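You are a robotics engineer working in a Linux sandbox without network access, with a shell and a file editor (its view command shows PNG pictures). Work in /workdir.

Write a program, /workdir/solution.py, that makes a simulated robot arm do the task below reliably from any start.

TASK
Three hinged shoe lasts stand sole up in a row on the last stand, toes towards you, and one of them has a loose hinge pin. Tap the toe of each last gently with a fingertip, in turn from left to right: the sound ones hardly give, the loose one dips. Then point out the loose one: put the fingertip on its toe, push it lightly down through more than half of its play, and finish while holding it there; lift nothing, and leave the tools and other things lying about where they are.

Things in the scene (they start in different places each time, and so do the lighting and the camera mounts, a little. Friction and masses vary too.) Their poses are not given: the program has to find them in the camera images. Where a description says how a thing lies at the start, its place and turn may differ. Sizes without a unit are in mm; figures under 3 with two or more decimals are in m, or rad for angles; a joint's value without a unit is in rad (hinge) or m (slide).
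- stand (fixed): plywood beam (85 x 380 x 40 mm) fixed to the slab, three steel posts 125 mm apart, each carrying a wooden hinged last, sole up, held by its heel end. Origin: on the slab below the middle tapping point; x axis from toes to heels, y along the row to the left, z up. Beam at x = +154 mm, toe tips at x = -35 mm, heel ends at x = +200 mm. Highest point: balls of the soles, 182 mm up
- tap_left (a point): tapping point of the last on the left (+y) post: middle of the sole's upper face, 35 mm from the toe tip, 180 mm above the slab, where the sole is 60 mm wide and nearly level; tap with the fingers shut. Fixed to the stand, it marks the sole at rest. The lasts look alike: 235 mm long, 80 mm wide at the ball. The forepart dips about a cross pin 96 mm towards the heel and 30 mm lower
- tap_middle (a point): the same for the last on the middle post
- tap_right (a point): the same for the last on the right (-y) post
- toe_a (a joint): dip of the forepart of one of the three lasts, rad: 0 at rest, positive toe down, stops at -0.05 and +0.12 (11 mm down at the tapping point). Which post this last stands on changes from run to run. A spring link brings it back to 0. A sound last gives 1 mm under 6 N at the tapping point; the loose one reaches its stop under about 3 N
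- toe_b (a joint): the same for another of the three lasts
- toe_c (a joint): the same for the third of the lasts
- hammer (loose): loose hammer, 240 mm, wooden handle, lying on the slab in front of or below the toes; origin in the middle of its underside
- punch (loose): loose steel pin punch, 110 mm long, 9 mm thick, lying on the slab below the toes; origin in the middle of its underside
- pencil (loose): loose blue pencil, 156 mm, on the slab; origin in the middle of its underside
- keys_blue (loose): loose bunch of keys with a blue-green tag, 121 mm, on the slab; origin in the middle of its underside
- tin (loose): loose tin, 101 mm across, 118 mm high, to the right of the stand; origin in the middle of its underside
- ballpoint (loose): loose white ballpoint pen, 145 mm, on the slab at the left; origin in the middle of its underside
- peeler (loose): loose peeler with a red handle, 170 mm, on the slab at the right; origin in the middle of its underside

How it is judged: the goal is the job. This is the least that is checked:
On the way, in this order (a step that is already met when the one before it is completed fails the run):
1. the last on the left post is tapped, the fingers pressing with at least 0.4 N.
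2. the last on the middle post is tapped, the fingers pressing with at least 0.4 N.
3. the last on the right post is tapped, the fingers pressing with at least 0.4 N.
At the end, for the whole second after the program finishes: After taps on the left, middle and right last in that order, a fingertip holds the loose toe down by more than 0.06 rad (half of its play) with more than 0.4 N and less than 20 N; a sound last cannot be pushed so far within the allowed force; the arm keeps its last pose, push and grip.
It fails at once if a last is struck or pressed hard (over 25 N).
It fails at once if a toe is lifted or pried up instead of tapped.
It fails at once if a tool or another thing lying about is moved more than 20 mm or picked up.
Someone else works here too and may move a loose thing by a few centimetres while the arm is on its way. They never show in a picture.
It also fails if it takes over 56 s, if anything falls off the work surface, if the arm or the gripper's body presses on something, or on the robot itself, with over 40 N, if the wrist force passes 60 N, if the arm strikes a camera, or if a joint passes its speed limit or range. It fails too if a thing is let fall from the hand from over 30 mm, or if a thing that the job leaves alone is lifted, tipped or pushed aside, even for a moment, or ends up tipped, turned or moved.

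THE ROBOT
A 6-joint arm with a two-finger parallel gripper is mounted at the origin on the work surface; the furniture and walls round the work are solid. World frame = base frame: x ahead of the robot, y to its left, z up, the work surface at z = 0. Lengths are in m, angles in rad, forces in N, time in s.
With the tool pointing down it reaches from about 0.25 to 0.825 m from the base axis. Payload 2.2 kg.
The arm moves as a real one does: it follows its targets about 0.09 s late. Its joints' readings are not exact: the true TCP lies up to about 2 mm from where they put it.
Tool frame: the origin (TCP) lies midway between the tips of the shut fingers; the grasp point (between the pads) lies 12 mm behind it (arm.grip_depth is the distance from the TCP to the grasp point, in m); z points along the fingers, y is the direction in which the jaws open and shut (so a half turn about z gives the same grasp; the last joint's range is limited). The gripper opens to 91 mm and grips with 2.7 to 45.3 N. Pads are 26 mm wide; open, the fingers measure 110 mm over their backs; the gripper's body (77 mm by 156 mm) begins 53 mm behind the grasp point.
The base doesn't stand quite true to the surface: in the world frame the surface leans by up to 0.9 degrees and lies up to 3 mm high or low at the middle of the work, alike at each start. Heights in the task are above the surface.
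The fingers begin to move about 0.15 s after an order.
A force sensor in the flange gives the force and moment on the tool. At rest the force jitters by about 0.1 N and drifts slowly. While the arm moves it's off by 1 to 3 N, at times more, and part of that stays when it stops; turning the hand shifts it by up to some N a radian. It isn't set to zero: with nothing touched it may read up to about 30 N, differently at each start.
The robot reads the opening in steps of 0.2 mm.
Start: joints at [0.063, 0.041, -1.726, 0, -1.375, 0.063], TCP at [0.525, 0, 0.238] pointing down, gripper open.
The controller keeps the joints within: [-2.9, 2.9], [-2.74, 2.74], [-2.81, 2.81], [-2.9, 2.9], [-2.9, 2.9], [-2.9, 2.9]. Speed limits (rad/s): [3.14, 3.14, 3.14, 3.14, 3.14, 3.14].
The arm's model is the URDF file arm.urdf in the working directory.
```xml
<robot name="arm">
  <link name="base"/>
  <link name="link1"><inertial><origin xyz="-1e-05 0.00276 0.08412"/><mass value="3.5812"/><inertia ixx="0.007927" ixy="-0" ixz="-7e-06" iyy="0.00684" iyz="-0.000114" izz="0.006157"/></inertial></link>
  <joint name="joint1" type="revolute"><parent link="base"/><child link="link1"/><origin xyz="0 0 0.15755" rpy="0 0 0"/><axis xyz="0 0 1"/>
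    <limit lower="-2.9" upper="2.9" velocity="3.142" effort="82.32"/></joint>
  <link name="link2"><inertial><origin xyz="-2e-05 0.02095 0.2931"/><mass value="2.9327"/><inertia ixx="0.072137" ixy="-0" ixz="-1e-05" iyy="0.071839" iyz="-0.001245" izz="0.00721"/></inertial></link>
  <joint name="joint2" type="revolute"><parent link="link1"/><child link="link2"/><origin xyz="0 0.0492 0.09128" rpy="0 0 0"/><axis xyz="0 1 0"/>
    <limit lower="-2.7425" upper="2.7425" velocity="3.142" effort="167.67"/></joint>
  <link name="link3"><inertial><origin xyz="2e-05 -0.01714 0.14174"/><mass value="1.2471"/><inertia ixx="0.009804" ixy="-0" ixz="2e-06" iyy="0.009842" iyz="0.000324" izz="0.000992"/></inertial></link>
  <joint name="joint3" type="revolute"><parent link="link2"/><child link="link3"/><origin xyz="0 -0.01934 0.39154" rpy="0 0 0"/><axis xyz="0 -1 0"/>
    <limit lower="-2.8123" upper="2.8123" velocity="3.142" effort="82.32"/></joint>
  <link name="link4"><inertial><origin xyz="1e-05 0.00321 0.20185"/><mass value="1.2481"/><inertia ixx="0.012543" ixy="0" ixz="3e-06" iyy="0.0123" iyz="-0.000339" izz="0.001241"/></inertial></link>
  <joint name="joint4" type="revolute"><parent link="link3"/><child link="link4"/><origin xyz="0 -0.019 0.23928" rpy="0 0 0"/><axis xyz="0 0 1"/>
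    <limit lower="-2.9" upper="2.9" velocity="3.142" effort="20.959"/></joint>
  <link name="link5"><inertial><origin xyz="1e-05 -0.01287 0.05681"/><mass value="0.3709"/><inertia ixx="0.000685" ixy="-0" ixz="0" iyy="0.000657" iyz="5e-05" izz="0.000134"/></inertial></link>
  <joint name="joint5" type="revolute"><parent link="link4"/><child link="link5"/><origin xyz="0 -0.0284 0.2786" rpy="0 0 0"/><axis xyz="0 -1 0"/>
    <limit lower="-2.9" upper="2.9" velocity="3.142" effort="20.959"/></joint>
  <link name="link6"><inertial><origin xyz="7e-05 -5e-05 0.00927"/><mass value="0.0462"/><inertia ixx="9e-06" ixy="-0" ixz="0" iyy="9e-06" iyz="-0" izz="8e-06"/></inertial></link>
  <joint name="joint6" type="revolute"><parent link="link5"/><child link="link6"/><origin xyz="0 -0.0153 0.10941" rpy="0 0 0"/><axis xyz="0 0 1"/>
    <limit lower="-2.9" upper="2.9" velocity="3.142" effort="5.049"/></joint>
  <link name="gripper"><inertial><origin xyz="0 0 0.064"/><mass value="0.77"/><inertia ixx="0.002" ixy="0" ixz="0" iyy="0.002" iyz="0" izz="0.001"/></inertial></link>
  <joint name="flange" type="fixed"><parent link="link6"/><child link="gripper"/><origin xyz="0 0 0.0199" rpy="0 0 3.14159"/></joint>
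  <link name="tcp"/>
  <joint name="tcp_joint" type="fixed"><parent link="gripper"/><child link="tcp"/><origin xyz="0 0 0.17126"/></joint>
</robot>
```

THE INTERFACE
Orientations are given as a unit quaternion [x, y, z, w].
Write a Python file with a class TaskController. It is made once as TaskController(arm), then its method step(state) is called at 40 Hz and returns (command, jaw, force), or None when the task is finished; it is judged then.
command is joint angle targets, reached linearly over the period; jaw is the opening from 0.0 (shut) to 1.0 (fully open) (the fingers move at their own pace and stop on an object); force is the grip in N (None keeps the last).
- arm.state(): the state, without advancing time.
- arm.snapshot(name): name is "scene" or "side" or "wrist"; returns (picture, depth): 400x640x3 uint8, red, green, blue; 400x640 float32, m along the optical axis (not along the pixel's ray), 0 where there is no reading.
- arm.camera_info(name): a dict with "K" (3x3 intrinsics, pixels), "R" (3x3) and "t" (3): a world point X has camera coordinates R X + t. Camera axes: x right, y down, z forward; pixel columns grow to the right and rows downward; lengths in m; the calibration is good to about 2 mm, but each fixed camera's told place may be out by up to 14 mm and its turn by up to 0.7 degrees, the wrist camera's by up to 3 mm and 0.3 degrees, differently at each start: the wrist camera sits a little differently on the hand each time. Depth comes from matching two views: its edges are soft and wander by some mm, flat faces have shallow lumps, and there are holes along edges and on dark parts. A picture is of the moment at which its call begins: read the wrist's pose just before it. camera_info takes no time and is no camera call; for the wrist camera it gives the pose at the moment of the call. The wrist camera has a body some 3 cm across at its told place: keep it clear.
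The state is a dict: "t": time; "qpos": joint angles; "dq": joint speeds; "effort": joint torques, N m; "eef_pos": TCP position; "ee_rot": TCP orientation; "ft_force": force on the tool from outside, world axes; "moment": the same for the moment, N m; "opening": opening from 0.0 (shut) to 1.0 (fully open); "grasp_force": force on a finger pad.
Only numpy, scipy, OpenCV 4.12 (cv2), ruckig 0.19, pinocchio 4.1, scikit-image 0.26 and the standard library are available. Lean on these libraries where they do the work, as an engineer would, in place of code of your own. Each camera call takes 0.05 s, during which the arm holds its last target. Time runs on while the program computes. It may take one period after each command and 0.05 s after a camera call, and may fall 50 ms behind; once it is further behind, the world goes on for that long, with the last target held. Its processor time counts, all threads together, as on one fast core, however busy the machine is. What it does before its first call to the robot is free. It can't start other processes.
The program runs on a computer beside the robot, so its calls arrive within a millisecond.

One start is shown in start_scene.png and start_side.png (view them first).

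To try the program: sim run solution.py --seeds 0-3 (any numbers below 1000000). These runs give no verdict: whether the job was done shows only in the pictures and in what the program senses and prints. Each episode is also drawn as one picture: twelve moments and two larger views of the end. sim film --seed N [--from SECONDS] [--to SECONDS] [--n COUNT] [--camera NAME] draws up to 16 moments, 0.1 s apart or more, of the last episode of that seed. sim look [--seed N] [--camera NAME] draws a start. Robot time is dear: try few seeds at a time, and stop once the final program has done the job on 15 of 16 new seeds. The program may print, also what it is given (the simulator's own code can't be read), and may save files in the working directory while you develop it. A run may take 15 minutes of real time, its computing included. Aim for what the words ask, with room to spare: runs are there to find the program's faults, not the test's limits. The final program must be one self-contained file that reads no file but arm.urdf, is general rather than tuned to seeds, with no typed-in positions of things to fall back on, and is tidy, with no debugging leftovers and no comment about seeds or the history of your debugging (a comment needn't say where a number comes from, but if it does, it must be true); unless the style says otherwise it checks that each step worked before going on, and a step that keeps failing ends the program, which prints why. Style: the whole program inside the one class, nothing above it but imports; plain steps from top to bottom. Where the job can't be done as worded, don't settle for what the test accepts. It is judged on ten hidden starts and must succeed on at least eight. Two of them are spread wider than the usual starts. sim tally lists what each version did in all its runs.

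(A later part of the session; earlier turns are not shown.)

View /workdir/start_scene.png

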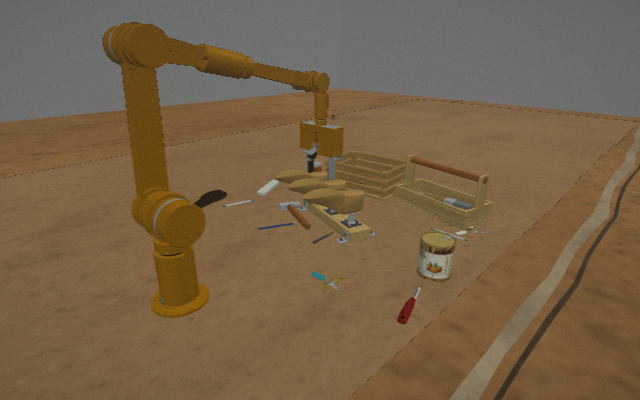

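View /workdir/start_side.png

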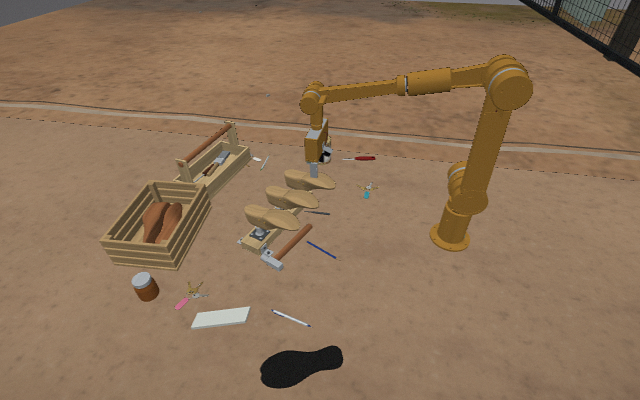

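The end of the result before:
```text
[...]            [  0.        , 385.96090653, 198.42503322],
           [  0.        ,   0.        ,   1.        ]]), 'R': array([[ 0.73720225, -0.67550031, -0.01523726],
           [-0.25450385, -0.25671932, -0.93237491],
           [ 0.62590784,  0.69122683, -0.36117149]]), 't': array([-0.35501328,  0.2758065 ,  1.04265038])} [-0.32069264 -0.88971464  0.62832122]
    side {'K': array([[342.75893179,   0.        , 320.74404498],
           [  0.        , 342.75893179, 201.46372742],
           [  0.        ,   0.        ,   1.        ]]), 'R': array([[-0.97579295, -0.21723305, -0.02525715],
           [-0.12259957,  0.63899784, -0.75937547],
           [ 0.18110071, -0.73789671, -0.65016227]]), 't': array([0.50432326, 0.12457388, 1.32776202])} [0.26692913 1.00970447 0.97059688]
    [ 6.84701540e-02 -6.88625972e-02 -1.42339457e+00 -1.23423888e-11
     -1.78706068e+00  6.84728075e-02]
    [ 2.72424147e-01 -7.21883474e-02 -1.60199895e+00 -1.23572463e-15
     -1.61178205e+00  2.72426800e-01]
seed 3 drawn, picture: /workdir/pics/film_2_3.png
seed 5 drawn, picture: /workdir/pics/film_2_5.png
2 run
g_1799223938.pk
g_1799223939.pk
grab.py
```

```bash
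cd /workdir; cat > dev/v.py <<'E'
import pickle,glob,numpy as np,cv2
def cloud(ci,d):
    v,u=np.nonzero(d>0); z=d[v,u]; K=ci['K']
    P=np.c_[(u-K[0,2])/K[0,0]*z,(v-K[1,2])/K[1,1]*z,z]
    return (P-ci['t'])@ci['R']
rows=[]
for f in sorted(glob.glob('dev/g_*.pk')):
    o=pickle.load(open(f,'rb')); r=[];r2=[]
    for i in (1,2,3,4):
        n,st,ci,im,d=o[i]; P=cloud(ci,d)
        P=P[(P[:,2]<.22)]; P=P[np.argsort(P[:,2])]
        H=np.zeros((400,640),np.uint8)
        u=((0.45-P[:,1])/.00125).astype(int); v=((.85-P[:,0])/.00125).astype(int); k=(u>=0)&(u<640)&(v>=0)&(v<400)
        H[v[k],u[k]]=np.clip((P[k,2]-.12)/.08*235+20,20,255)
        r.append(im[...,::-1]); r2.append(cv2.applyColorMap(H,cv2.COLORMAP_TURBO))
    rows+=[np.hstack(r),np.hstack(r2)]
cv2.imwrite('m.png',np.vstack(rows))
E
python3 dev/v.py
```

View /workdir/m.png

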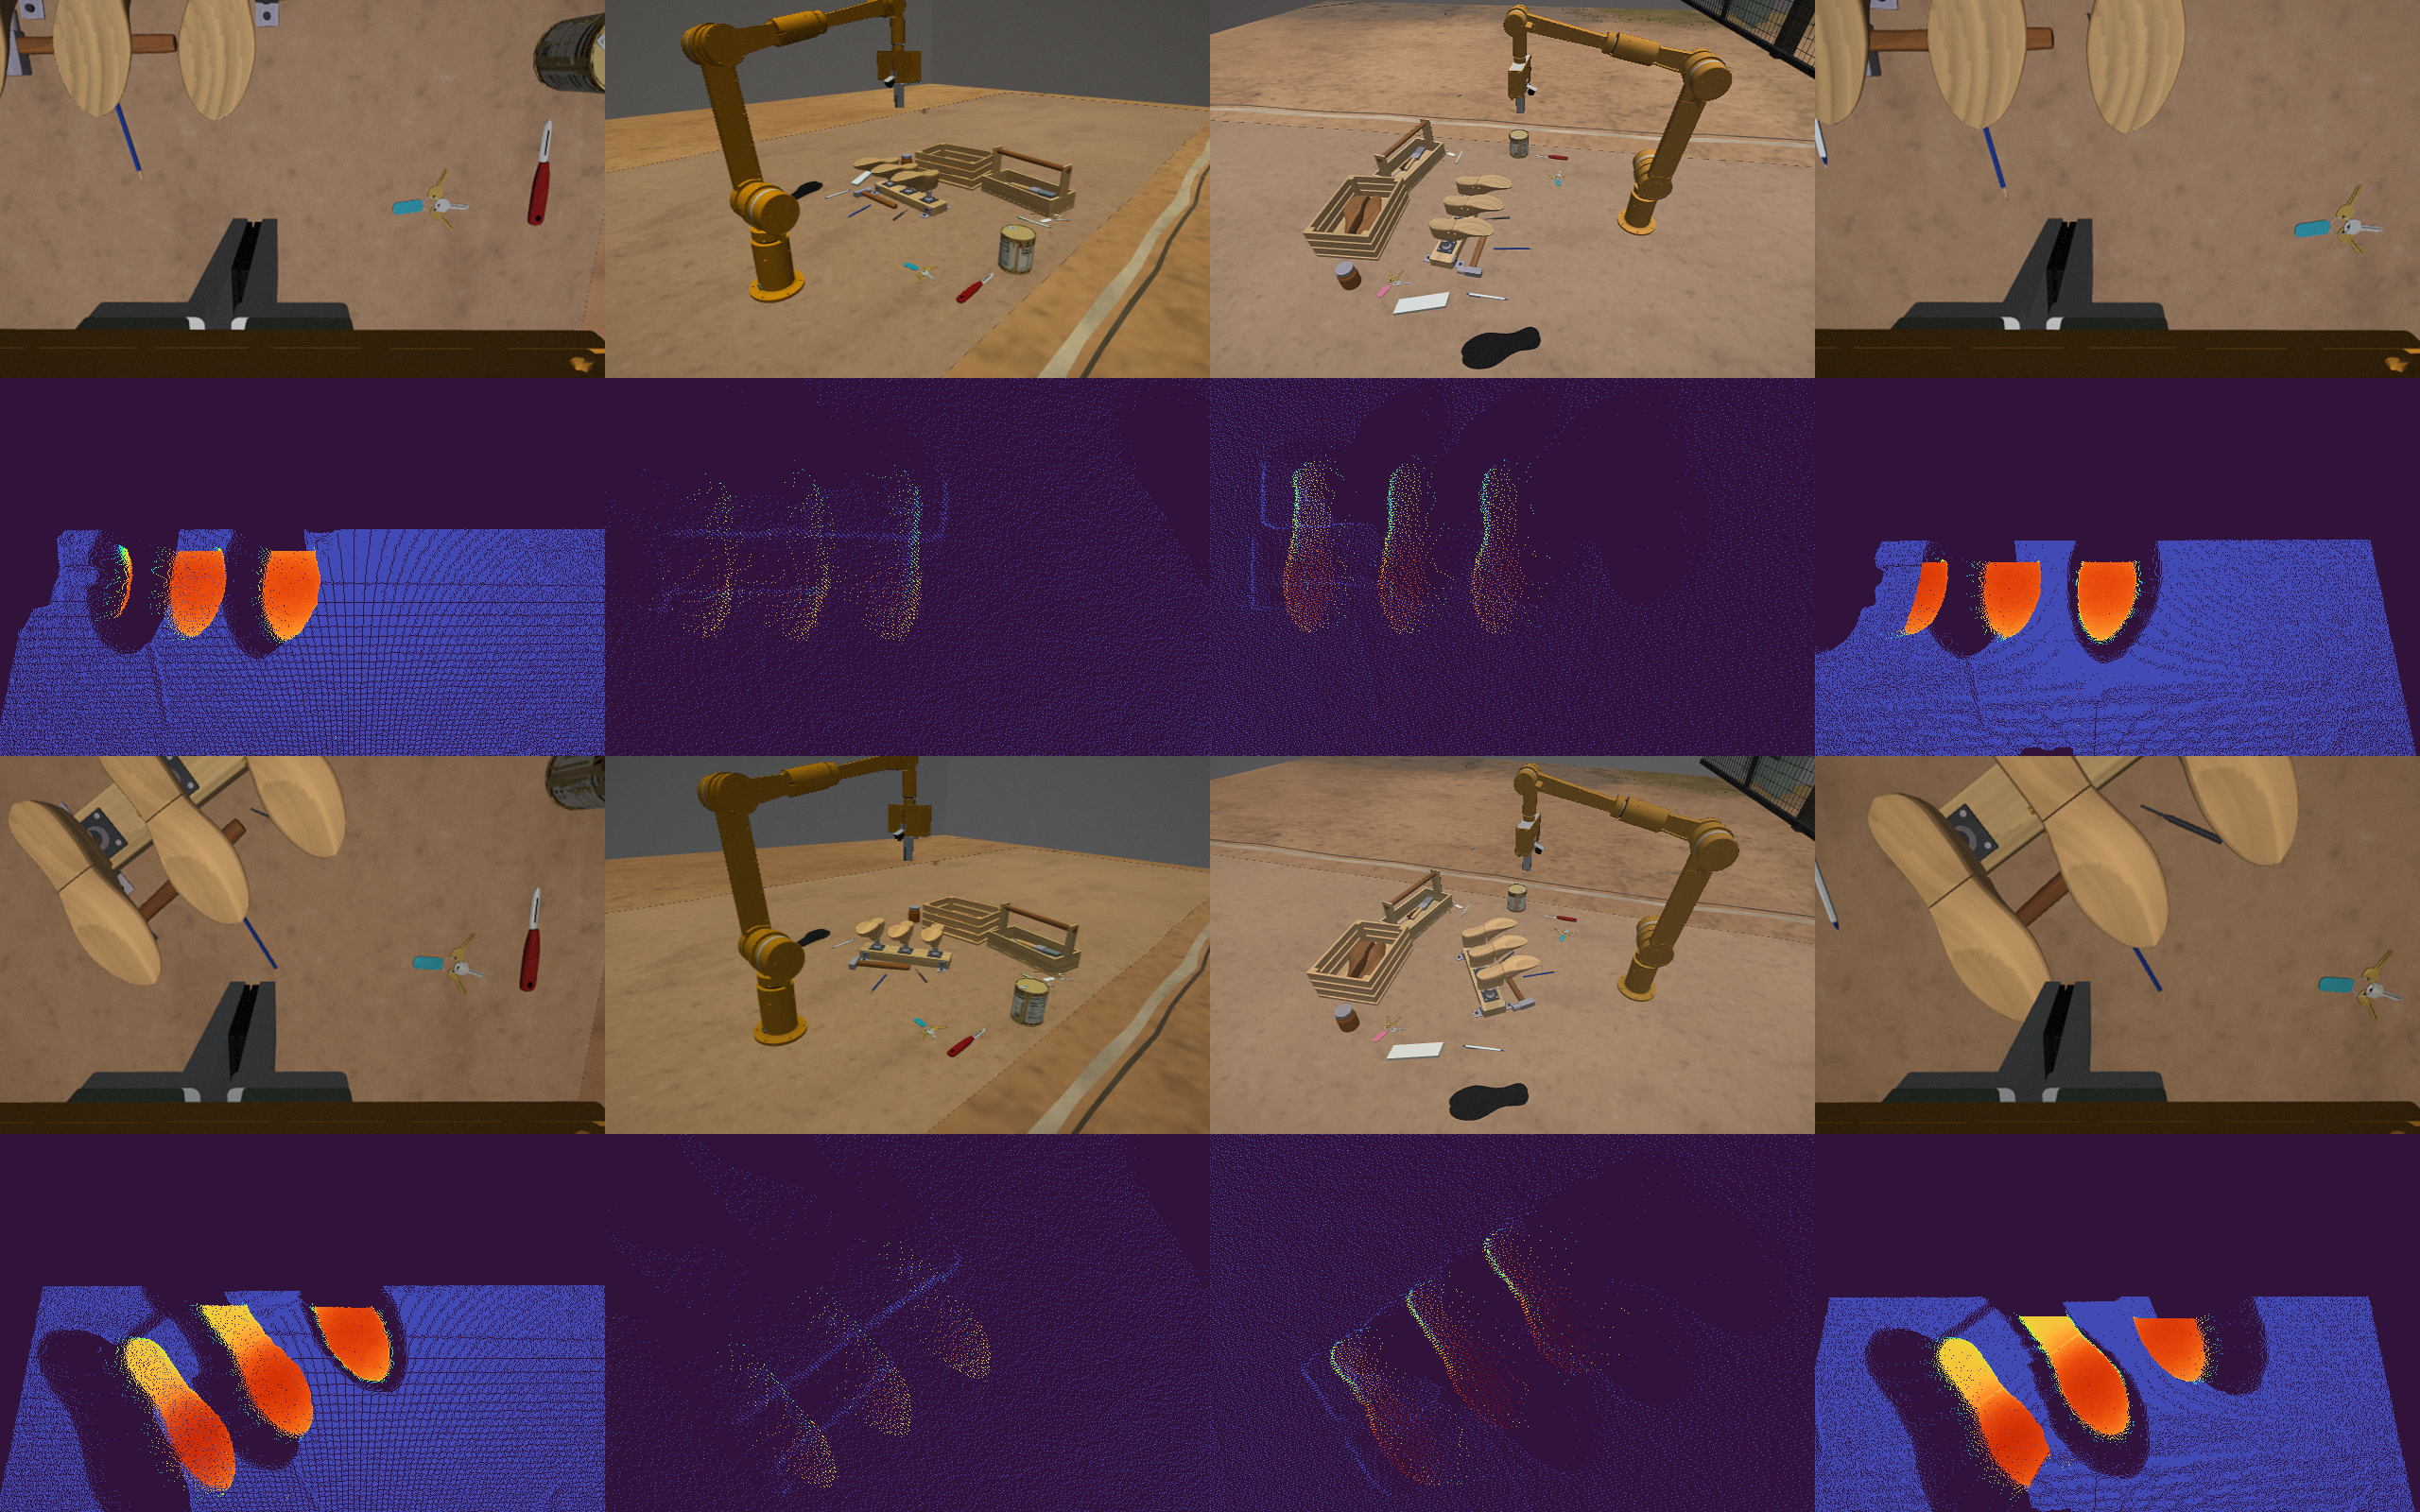

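```bash
cd /workdir; cat > solution.py <<'E'
import cv2
import numpy as np
import pinocchio as pin
from ruckig import InputParameter, Ruckig, Synchronization, Trajectory
from scipy.spatial.transform import Rotation


class TaskController:
    """Taps three shoe lasts from left to right, then holds the loose toe down."""

    class Failure(Exception):
        """A step did not work; the message says why."""

    DT = 0.025
    TRIES = 3

    # The stand, in its own frame (m).
    NAMES = ("left", "middle", "right")
    PITCH = 0.125
    POSTS = (PITCH, 0.0, -PITCH)
    TOE_TIP = -0.035
    HEEL_END = 0.200
    SOLE_HEIGHT = 0.180
    PLAY = 0.011

    LOOK_HEIGHT = 0.42
    CLEARANCE = 0.035
    STANDOFF = 0.008
    TAP_SPEED = 0.006
    TAP_FORCE = 4.0

    def __init__(self, arm):
        cv2.setNumThreads(1)
        self.arm = arm
        self.model = pin.buildModelFromUrdf("arm.urdf")
        self.data = self.model.createData()
        self.tcp = self.model.getFrameId("tcp")
        self.state = arm.state()
        self.joints = np.array(self.state["qpos"])
        x_axis = Rotation.from_quat(self.state["ee_rot"]).apply([1, 0, 0])
        self.target = np.append(self.state["eef_pos"], np.arctan2(x_axis[1], x_axis[0]))
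        self.script = self.job()

    def step(self, state):
        self.state = state
        try:
            return next(self.script, None)
        except self.Failure as why:
            print(f"Stopped: {why}")
            return None

    def job(self):
        yield from self.move([*self.target[:2], self.LOOK_HEIGHT, self.target[3]])
        origin, yaw = self.find_stand()
        print(origin, yaw)
        over = origin + 0.06 * np.array([np.cos(yaw), np.sin(yaw)])
        yield from self.move([*over, self.LOOK_HEIGHT, yaw])
        yield from self.wait(0.4)
        toes = self.measure_toes(origin, yaw)
        print(toes)
        self.toes = toes
        for toe in toes:
            yield from self.move(toe + [0, 0, self.CLEARANCE, 0])
            yield from self.move(toe + [0, 0, self.STANDOFF, 0], speed=0.05)
            yield from self.wait(0.6)
            zero = self.state["ft_force"][2]
            while self.state["ft_force"][2] - zero < self.TAP_FORCE and self.target[2] > toe[2] - 0.018:
                yield self.command(self.target - [0, 0, self.TAP_SPEED * self.DT, 0])
            yield from self.wait(0.6)
            yield from self.move(toe + [0, 0, self.STANDOFF, 0], speed=0.01)
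            yield from self.wait(0.6)
            yield from self.move(toe + [0, 0, self.CLEARANCE, 0])

    def cloud(self, camera):
        """World points seen by a camera, and the height of each above the slab."""
        info = self.arm.camera_info(camera)
        _, depth = self.arm.snapshot(camera)
        rows, cols = np.nonzero(depth > 0)
        rays = np.column_stack([cols, rows, np.ones(len(rows))]) @ np.linalg.inv(info["K"]).T
        points = (rays * depth[rows, cols, None] - info["t"]) @ info["R"]
        reach = np.hypot(points[:, 0], points[:, 1])
        points = points[(points[:, 0] > 0) & (reach > 0.15) & (reach < 1.1)]
        basis = np.column_stack([points[:, :2], np.ones(len(points))])
        height = points[:, 2]
        for band in (0.05, 0.015, 0.006):
            slab = np.flatnonzero(np.abs(height) < band)[::10]
            plane = np.linalg.lstsq(basis[slab], points[slab, 2], rcond=None)[0]
            height = points[:, 2] - basis @ plane
        return points, height

    def find_stand(self):
        cell, half = 0.005, 60
        corner = np.array([-0.2, -1.0])
        seen = np.zeros((280, 400), np.uint8)
        for camera in ("side", "scene"):
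            points, height = self.cloud(camera)
            soles = points[np.abs(height - self.SOLE_HEIGHT + 0.005) < 0.025]
            i, j = np.rint((soles[:, :2] - corner) / cell).astype(int).clip(0, np.array(seen.shape) - 1).T
            seen[i, j] = 1
        seen = cv2.morphologyEx(seen, cv2.MORPH_CLOSE, np.ones((2, 2), np.uint8)).astype(np.float32)
        self.seen = seen
        dx, dy = np.mgrid[-half:half + 1, -half:half + 1] * cell
        best = (-1.0, None, None)
        for yaw in np.radians(np.arange(-81, 82, 3)):
            x = dx * np.cos(yaw) + dy * np.sin(yaw)
            y = dy * np.cos(yaw) - dx * np.sin(yaw)
            pattern = np.zeros(x.shape, np.float32)
            for post in self.POSTS:
                pattern[np.hypot((x - 0.035) / 0.070, (y - post) / 0.040) < 1] = 1
                pattern[(x > 0.035) & (x < self.HEEL_END) & (np.abs(y - post) < 0.027)] = 1
            around = cv2.dilate(pattern, np.ones((13, 13), np.uint8)) - pattern
            scores = cv2.matchTemplate(seen, pattern / pattern.sum() - around / around.sum(), cv2.TM_CCORR)
            _, score, _, (j, i) = cv2.minMaxLoc(scores)
            if score > best[0]:
                best = (score, corner + (np.array([i, j]) + half) * cell, yaw)
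        print("score", best[0])
        return best[1:]

    def measure_toes(self, origin, yaw):
        points, height = self.cloud("wrist")
        points = points[np.abs(height - self.SOLE_HEIGHT) < 0.012]
        for _ in range(2):
            turn = Rotation.from_euler("z", yaw)
            local = turn.inv().apply(points - [*origin, 0])
            taps = []
            for post in self.POSTS:
                sole = local[(np.abs(local[:, 1] - post) < self.PITCH / 2) & (np.abs(local[:, 0]) < 0.08)]
                x = np.percentile(sole[:, 0], 0.2) - self.TOE_TIP
                across = sole[np.abs(sole[:, 0] - x) < 0.008]
                edges = np.percentile(across[:, 1], [2, 98])
                y = edges.mean()
                z = np.median(across[np.abs(across[:, 1] - y) < 0.010, 2])
                print(np.round([x, y, z, edges[1] - edges[0]], 4), len(sole))
                taps.append([x, y, z])
            taps = turn.apply(taps) + [*origin, 0]
            row = taps[0] - taps[2]
            origin, yaw = taps[:, :2].mean(axis=0), np.arctan2(-row[0], row[1])
        return np.column_stack([taps, np.full(3, yaw)])

    def move(self, goal, speed=0.25):
        """Straight move to a pose (x, y, z, yaw), the fingers pointing down."""
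        plan = InputParameter(4)
        plan.current_position = list(self.target)
        plan.target_position = list(goal)
        plan.max_velocity = [speed] * 3 + [1.0]
        plan.max_acceleration = [0.6] * 3 + [2.5]
        plan.max_jerk = [4.0] * 3 + [15.0]
        plan.synchronization = Synchronization.Phase
        path = Trajectory(4)
        Ruckig(4).calculate(plan, path)
        for t in np.arange(self.DT, path.duration + self.DT, self.DT):
            yield self.command(path.at_time(min(t, path.duration))[0])

    def wait(self, seconds):
        for _ in range(round(seconds / self.DT)):
            yield self.joints, 0.0, None

    def command(self, pose):
        rotation = Rotation.from_euler("xz", [np.pi, pose[3]]).as_matrix()
        q = self.joints
        for _ in range(10):
            jacobian = pin.computeFrameJacobian(self.model, self.data, q, self.tcp, pin.LOCAL_WORLD_ALIGNED)
            frame = pin.updateFramePlacement(self.model, self.data, self.tcp)
            error = np.append(pose[:3] - frame.translation, pin.log3(rotation @ frame.rotation.T))
            if np.linalg.norm(error) < 1e-6:
                self.joints, self.target = q, np.array(pose)
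                return q, 0.0, None
            q = q + np.linalg.solve(jacobian, error)
        raise self.Failure(f"the pose {np.round(pose, 3)} is out of reach")
E
cat > dev/wrap.txt <<'E'

import pickle, time
_Base = TaskController
class _Spy:
    def __init__(s, a): s.a=a; s.shots=[]
    def __getattr__(s, n): return getattr(s.a, n)
    def snapshot(s, n):
        ci=s.a.camera_info(n); r=s.a.snapshot(n); s.shots.append((n,ci,*r)); return r
class TaskController(_Base):
    def __init__(s, arm):
        s.log=[]; super().__init__(_Spy(arm))
    def step(s, st):
        r=super().step(st)
        s.log.append([st['t'],*st['eef_pos'],*st['ft_force'],*s.target,*st['moment'],st['opening']])
        if r is None:
            n=f'dev/l_{time.time_ns()}.pk'; print(n)
            pickle.dump(dict(log=np.array(s.log),shots=s.arm.shots,toes=getattr(s,'toes',None)),open(n,'wb'))
        return r
E
cat solution.py dev/wrap.txt > dev/w.py; sim run dev/w.py --seeds 2,3; python3 -c "import matplotlib"
```

```text
seed 2: ran (26.72 s, 0.07 s of it while the program computed)
  peaks (forces smoothed over 0.04 s; joint_speed as a share of its limit): {'wrist_N': 7.47, 'joint_speed': 0.25}
  printed:
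    score 0.8207057118415833
    [ 0.51  -0.065] 0.10471975511965978
    [-0.008   0.1128  0.1827  0.0614] 7709
    [-0.0059 -0.012   0.1816  0.0617] 7472
    [-0.004  -0.1369  0.1805  0.0607] 7392
    [-0.0004  0.1248  0.1826  0.0613] 7186
    [ 0.     -0.0003  0.1816  0.0616] 7082
    [ 0.     -0.125   0.1805  0.061 ] 7125
    [[ 0.48985757  0.04624353  0.18260097  0.12261623]
     [ 0.50536547 -0.07787745  0.18157832  0.12261623]
     [ 0.52041588 -0.2017254   0.1805303   0.12261623]]
    dev/l_1799224026010029474.pk
seed 3: ran (28.92 s, 0.07 s of it while the program computed)
  peaks (forces smoothed over 0.04 s; joint_speed as a share of its limit): {'wrist_N': 8.02, 'joint_speed': 0.27}
  printed:
    score 0.855917751789093
    [0.49 0.07] 0.6283185307179586
    [-0.0044  0.1224  0.1871  0.0597] 7647
    [-0.005  -0.0023  0.1857  0.0605] 7393
    [-0.0074 -0.1261  0.1844  0.0621] 7683
    [-0.0004  0.1245  0.1871  0.0598] 7371
    [ 5.000e-04 -1.000e-04  1.857e-01  6.070e-02] 7002
    [-0.0005 -0.1236  0.1843  0.0613] 7215
    [[ 0.41438056  0.16647624  0.18708759  0.61589282]
     [ 0.48711134  0.06527983  0.18574221  0.61589282]
     [ 0.55771544 -0.03605235  0.18431632  0.61589282]]
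    dev/l_1799224028365069653.pk
seed 2 drawn, picture: /workdir/pics/film_4_2.png
seed 3 drawn, picture: /workdir/pics/film_4_3.png
2 run
Traceback (most recent call last):
  File "<string>", line 1, in <module>
    import matplotlib
ModuleNotFoundError: No module named 'matplotlib'
```

```bash
cd /workdir; cat > dev/p.py <<'E'
import pickle,sys,numpy as np,cv2
rows=[]
for f in sys.argv[1:]:
    o=pickle.load(open(f,'rb')); L=o['log']; im=np.full((400,1500,3),255,np.uint8)
    T=L[-1,0]; X=L[:,0]/T*1490
    for v in range(-4,16,2): y=int(300-v*18); cv2.line(im,(0,y),(1500,y),(220,)*3); cv2.putText(im,str(v),(0,y),0,.4,(0,0,0))
    for t in range(0,int(T),2): cv2.putText(im,str(t),(int(t/T*1490),395),0,.4,(0,0,0))
    def pl(y,c): cv2.polylines(im,[np.c_[X,np.clip(300-y*18,-5,405)].astype(np.int32)],False,c,1,cv2.LINE_AA)
    pl(L[:,4]-L[0,4],(200,200,0)); pl(L[:,5]-L[0,5],(200,0,200)); pl(L[:,6]-L[0,6],(0,0,255)); pl((L[:,3]-.18)*200+8,(255,0,0)); pl((L[:,3]-L[:,9])*2000,(0,150,0))
    n,ci,p,d=[s for s in o['shots'] if s[0]=='wrist'][-1]; p=p[...,::-1].copy()
    for t in o['toes']:
        for dx in (0,-.035):
            c=ci['K']@(ci['R']@(t[:3]+dx*np.array([np.cos(t[3]),np.sin(t[3]),0])+[0,0,dx*.1])+ci['t']); cv2.circle(p,tuple(np.rint(c[:2]/c[2]).astype(int)),2,(0,0,255),-1)
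    rows.append(np.hstack([im,p]))
cv2.imwrite('m.png',np.vstack(rows))
E
python3 dev/p.py dev/l_*.pk
```

View /workdir/m.png

View /workdir/pics/film_4_3.png

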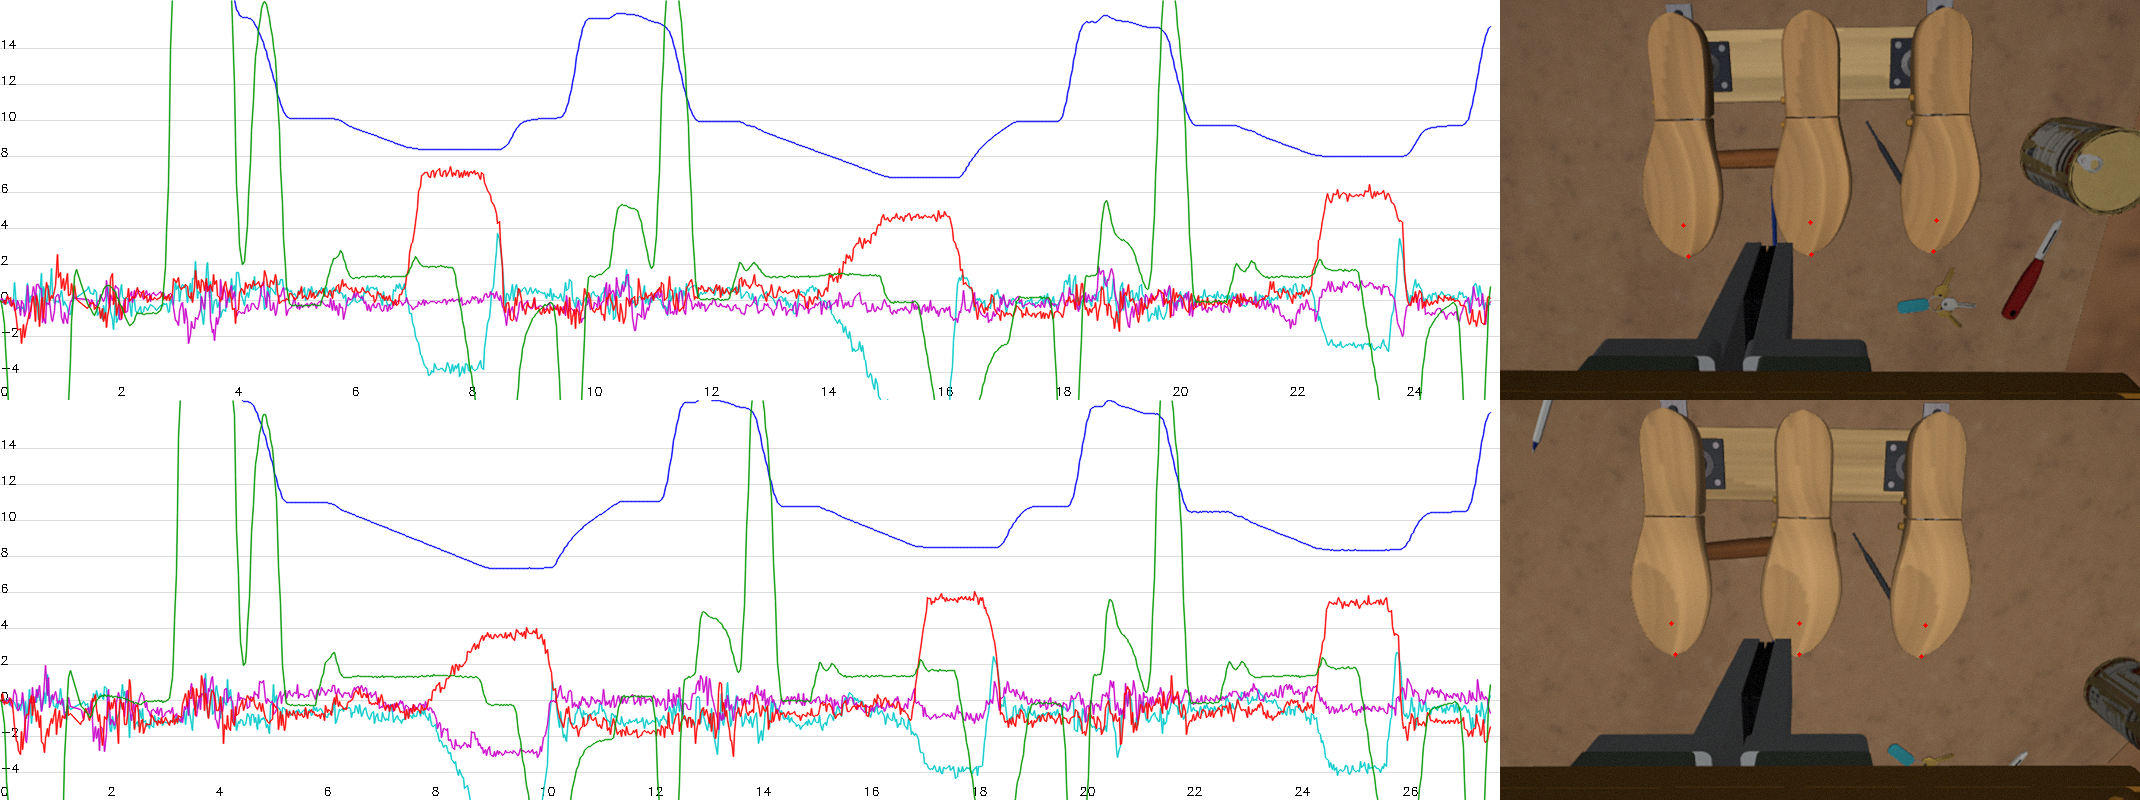

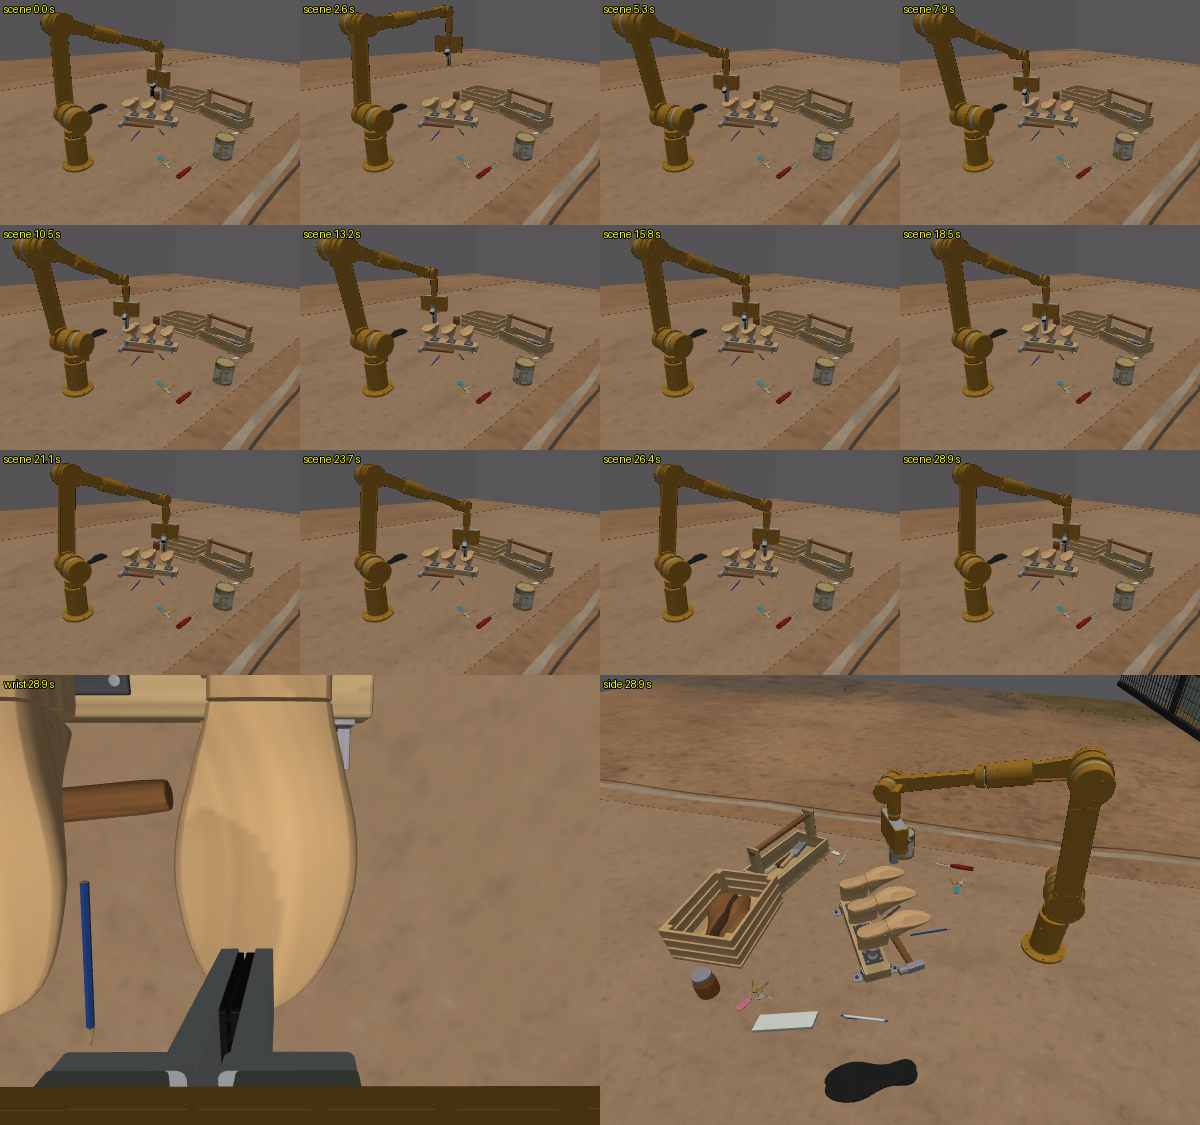

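```bash
cd /workdir; python3 -c "
import pickle,glob,numpy as np
np.set_printoptions(suppress=True,linewidth=150,precision=2)
o=pickle.load(open(sorted(glob.glob('dev/l_*'))[0],'rb'));L=o['log']
for k,(a,b) in enumerate([(5.4,9.4),(13.5,17.6)]):
  t=o['toes'][k]
  for r in L[(L[:,0]>a)&(L[:,0]<b)][::3]: print(round(r[0],2),(r[1:4]-t[:3])*1e3,(r[7:10]-t[:3])*1e3,r[4:7]-L[0,4:7])
"
```

```text
5.42 [-0.16  0.01  7.85] [0. 0. 8.] [ 0.21 -0.2   0.33]
5.49 [-0.15  0.01  7.83] [0.   0.   7.85] [ 0.68 -0.05  0.34]
5.57 [-0.15  0.02  7.84] [0.  0.  7.4] [ 0.68 -0.38  0.21]
5.64 [-0.09  0.02  7.86] [0.   0.   6.95] [0.24 0.1  0.55]
5.72 [0.36 0.11 7.65] [0.  0.  6.5] [ 0.46 -0.58  0.55]
5.79 [0.58 0.12 7.36] [0.   0.   6.05] [ 0.36 -0.22  0.41]
5.87 [0.49 0.12 6.75] [0.  0.  5.6] [ 0.09 -1.07  0.74]
5.94 [0.13 0.07 5.92] [0.   0.   5.15] [-0.3   0.13  0.65]
6.02 [-0.    0.05  5.31] [0.  0.  4.7] [-0.1   0.08  0.46]
6.09 [-0.02  0.04  4.86] [0.   0.   4.25] [-0.15  0.47  0.41]
6.17 [0.01 0.02 4.44] [0.  0.  3.8] [0.25 0.09 0.53]
6.24 [-0.01  0.04  3.99] [0.   0.   3.35] [ 0.36 -0.1   0.4 ]
6.32 [0.01 0.06 3.55] [0.  0.  2.9] [ 0.71 -0.63  0.25]
6.39 [0.   0.06 3.11] [0.   0.   2.45] [ 0.6  -0.4  -0.12]
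6.47 [-0.01  0.05  2.64] [0. 0. 2.] [ 0.21 -0.21  0.29]
6.54 [-0.01  0.03  2.22] [0.   0.   1.55] [ 0.48 -0.6   0.25]
6.62 [-0.01  0.04  1.75] [0.  0.  1.1] [-0.28 -0.63 -0.04]
6.69 [-0.01  0.05  1.3 ] [0.   0.   0.65] [-0.05 -0.39 -0.1 ]
6.77 [-0.    0.04  0.86] [0.  0.  0.2] [ 0.83 -0.13 -0.29]
6.84 [-0.01  0.05  0.41] [ 0.    0.   -0.25] [ 0.59 -0.14  0.28]
6.92 [-0.    0.04 -0.04] [ 0.   0.  -0.7] [ 0.54 -0.13  0.78]
6.99 [-0.02  0.05 -0.3 ] [ 0.    0.   -1.15] [-0.74 -0.27  2.61]
7.07 [-0.04  0.04 -0.47] [ 0.   0.  -1.6] [-1.56 -0.46  3.86]
7.14 [-0.08  0.04 -0.69] [ 0.    0.   -1.75] [-2.35 -0.1   6.04]
7.22 [-0.13  0.03 -0.81] [ 0.    0.   -1.75] [-3.47  0.05  6.95]
7.29 [-0.13  0.03 -0.83] [ 0.    0.   -1.75] [-3.88 -0.18  7.06]
7.37 [-0.12  0.03 -0.82] [ 0.    0.   -1.75] [-3.9  -0.1   7.14]
7.44 [-0.12  0.04 -0.84] [ 0.    0.   -1.75] [-3.83 -0.2   7.16]
7.52 [-0.13  0.03 -0.8 ] [ 0.    0.   -1.75] [-3.8  -0.13  6.91]
7.59 [-0.14  0.03 -0.84] [ 0.    0.   -1.75] [-3.94  0.02  7.22]
7.67 [-0.13  0.04 -0.83] [ 0.    0.   -1.75] [-3.83  0.04  7.18]
7.74 [-0.14  0.02 -0.82] [ 0.    0.   -1.67] [-3.98 -0.08  7.09]
7.82 [-0.13  0.04 -0.83] [ 0.  0. -1.] [-3.51  0.03  7.18]
7.89 [-0.12  0.03 -0.82] [ 0.    0.   -0.25] [-3.68 -0.33  6.78]
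7.97 [-0.13  0.02 -0.84] [0.  0.  0.5] [-3.56 -0.04  7.16]
8.04 [-0.12  0.01 -0.82] [0.   0.   1.25] [-3.63  0.02  7.14]
8.12 [-0.14  0.03 -0.84] [0. 0. 2.] [-3.9   0.18  7.  ]
8.19 [-0.14  0.02 -0.85] [0.   0.   2.75] [-3.39  0.1   6.68]
8.27 [-0.16  0.01 -0.83] [0.  0.  3.5] [-2.69  0.29  6.51]
8.34 [-0.18  0.01 -0.79] [0.   0.   4.25] [-0.99  0.21  5.91]
8.42 [-0.23  0.02 -0.78] [0. 0. 5.] [0.73 0.37 5.32]
8.49 [-0.41 -0.02 -0.78] [0.   0.   5.75] [3.7  0.19 4.25]
8.57 [-1.55 -0.22 -0.53] [0.  0.  6.5] [ 1.8  -0.37  1.81]
8.64 [-2.77 -0.39  0.36] [0.   0.   7.25] [ 0.36 -1.4  -0.2 ]
8.72 [-2.4  -0.34  2.11] [0.   0.   7.92] [ 0.22 -0.61 -1.06]
8.79 [-1.58 -0.22  4.39] [0. 0. 8.] [ 0.7  -1.    0.12]
8.87 [-0.86 -0.1   6.04] [0. 0. 8.] [ 0.53 -0.13  0.6 ]
8.94 [-0.52 -0.04  6.85] [0. 0. 8.] [ 0.68 -0.19 -0.54]
9.02 [-0.37 -0.02  7.22] [0. 0. 8.] [ 0.4  -0.34 -0.31]
9.09 [-0.26  0.02  7.49] [0. 0. 8.] [ 0.38 -0.45 -0.35]
9.17 [-0.17  0.02  7.65] [0. 0. 8.] [ 0.34 -0.44 -0.45]
9.24 [-0.13  0.04  7.77] [0. 0. 8.] [ 0.42 -0.34 -0.78]
9.32 [-0.09  0.05  7.84] [0. 0. 8.] [ 0.09 -0.49 -0.61]
9.39 [-0.03  0.04  7.92] [0. 0. 8.] [ 0.62 -0.41 -0.34]
13.52 [-0.02 -0.12  2.2 ] [0.   0.   1.55] [-0.32 -0.56  0.5 ]
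13.59 [-0.02 -0.13  1.75] [0.  0.  1.1] [-0.77 -0.93  0.07]
13.67 [-0.01 -0.1   1.3 ] [0.   0.   0.65] [ 0.5  -0.33  0.31]
13.74 [-0.02 -0.12  0.86] [0.  0.  0.2] [ 0.23 -0.42 -0.32]
13.82 [-0.05 -0.14  0.38] [ 0.    0.   -0.25] [ 0.71 -0.53  0.22]
13.89 [-0.01 -0.13 -0.04] [ 0.   0.  -0.7] [ 0.46 -0.44  0.16]
13.97 [-0.09 -0.1  -0.48] [ 0.    0.   -1.15] [ 0.17 -0.19  0.56]
14.04 [-0.12 -0.12 -0.92] [ 0.   0.  -1.6] [-0.23 -0.1   0.27]
14.12 [-0.15 -0.13 -1.33] [ 0.    0.   -2.05] [-0.4  -0.14  0.47]
14.19 [-0.23 -0.12 -1.78] [ 0.   0.  -2.5] [-0.73 -0.3   1.44]
14.27 [-0.27 -0.12 -2.24] [ 0.    0.   -2.95] [-1.18  0.    1.28]
14.34 [-0.28 -0.12 -2.66] [ 0.   0.  -3.4] [-1.32  0.29  1.17]
14.42 [-0.3  -0.12 -3.13] [ 0.    0.   -3.85] [-1.5  -0.13  2.  ]
14.49 [-0.3  -0.13 -3.56] [ 0.   0.  -4.3] [-1.76 -0.34  2.5 ]
14.57 [-0.33 -0.13 -4.04] [ 0.    0.   -4.75] [-2.67 -0.05  2.84]
14.64 [-0.32 -0.14 -4.49] [ 0.   0.  -5.2] [-2.73  0.34  3.13]
14.72 [-0.34 -0.12 -4.97] [ 0.    0.   -5.65] [-2.52 -0.26  2.85]
14.79 [-0.4  -0.13 -5.43] [ 0.   0.  -6.1] [-4.27 -0.71  3.31]
14.87 [-0.38 -0.16 -5.86] [ 0.    0.   -6.55] [-4.22 -0.55  3.64]
14.94 [-0.36 -0.14 -6.3 ] [ 0.  0. -7.] [-4.38 -0.67  3.61]
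15.02 [-0.44 -0.16 -6.8 ] [ 0.    0.   -7.45] [-5.55 -0.54  4.13]
15.09 [-0.49 -0.15 -7.23] [ 0.    0.   -7.45] [-6.33  0.01  4.49]
15.17 [-0.55 -0.12 -7.48] [ 0.    0.   -7.45] [-6.09 -0.29  4.35]
15.24 [-0.58 -0.15 -7.53] [ 0.    0.   -7.45] [-6.04 -0.58  4.58]
15.32 [-0.56 -0.14 -7.5 ] [ 0.    0.   -7.45] [-6.08 -0.54  4.56]
15.39 [-0.57 -0.15 -7.53] [ 0.    0.   -7.45] [-6.09 -0.5   4.58]
15.47 [-0.59 -0.14 -7.53] [ 0.    0.   -7.45] [-5.98 -0.55  4.66]
15.54 [-0.57 -0.15 -7.52] [ 0.    0.   -7.45] [-6.19 -0.52  4.4 ]
15.62 [-0.57 -0.15 -7.5 ] [ 0.    0.   -7.45] [-6.1  -0.25  4.59]
15.69 [-0.58 -0.15 -7.51] [ 0.    0.   -7.19] [-5.96 -0.45  4.52]
15.77 [-0.58 -0.14 -7.52] [ 0.    0.   -6.45] [-5.99 -0.24  4.71]
15.84 [-0.58 -0.15 -7.53] [ 0.   0.  -5.7] [-6.04 -0.68  4.64]
15.92 [-0.56 -0.15 -7.52] [ 0.    0.   -4.95] [-6.41 -0.33  4.76]
15.99 [-0.56 -0.14 -7.52] [ 0.   0.  -4.2] [-6.19 -0.56  4.56]
16.07 [-0.56 -0.15 -7.5 ] [ 0.    0.   -3.45] [-6.16 -0.46  4.69]
16.14 [-0.56 -0.15 -7.5 ] [ 0.   0.  -2.7] [-5.86 -0.41  4.72]
16.22 [-0.62 -0.14 -7.5 ] [ 0.    0.   -1.95] [-4.6  -0.94  4.39]
16.29 [-0.74 -0.12 -7.45] [ 0.   0.  -1.2] [-1.07 -1.03  3.13]
16.37 [-1.11 -0.05 -7.43] [ 0.    0.   -0.45] [ 1.26 -0.64  2.41]
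16.44 [-1.47  0.01 -6.14] [0.  0.  0.3] [1.26 0.5  0.84]
16.52 [-1.25 -0.   -4.08] [0.   0.   1.05] [ 1.03 -0.55  0.76]
16.59 [-1.02 -0.02 -2.18] [0.  0.  1.8] [ 0.4  -0.05  0.46]
16.67 [-0.86 -0.05 -0.63] [0.   0.   2.55] [ 0.09 -0.09 -1.09]
16.74 [-0.68 -0.05  0.69] [0.  0.  3.3] [-0.14 -0.82 -0.2 ]
16.82 [-0.45 -0.08  1.95] [0.   0.   4.05] [-0.54 -0.98 -0.39]
16.89 [-0.27 -0.09  3.08] [0.  0.  4.8] [-0.48 -1.09 -0.16]
16.97 [-0.16 -0.11  4.09] [0.   0.   5.55] [ 0.34 -0.9  -0.45]
17.04 [-0.1  -0.09  4.97] [0.  0.  6.3] [ 0.07 -0.63 -0.86]
17.12 [-0.07 -0.12  5.79] [0.   0.   7.05] [ 0.19  0.29 -0.69]
17.19 [-0.07 -0.11  6.58] [0.   0.   7.78] [-0.32 -0.43 -0.79]
17.27 [-0.03 -0.14  7.4 ] [0. 0. 8.] [ 0.08 -0.3  -0.93]
17.34 [ 0.02 -0.14  7.96] [0. 0. 8.] [-0.17  0.15 -0.33]
17.42 [ 0.04 -0.14  8.07] [0. 0. 8.] [-0.13  0.   -0.59]
17.49 [ 0.01 -0.12  8.04] [0. 0. 8.] [-0.1  -0.25 -0.83]
17.57 [ 0.01 -0.12  8.07] [0. 0. 8.] [-0.09 -0.16 -0.83]
```

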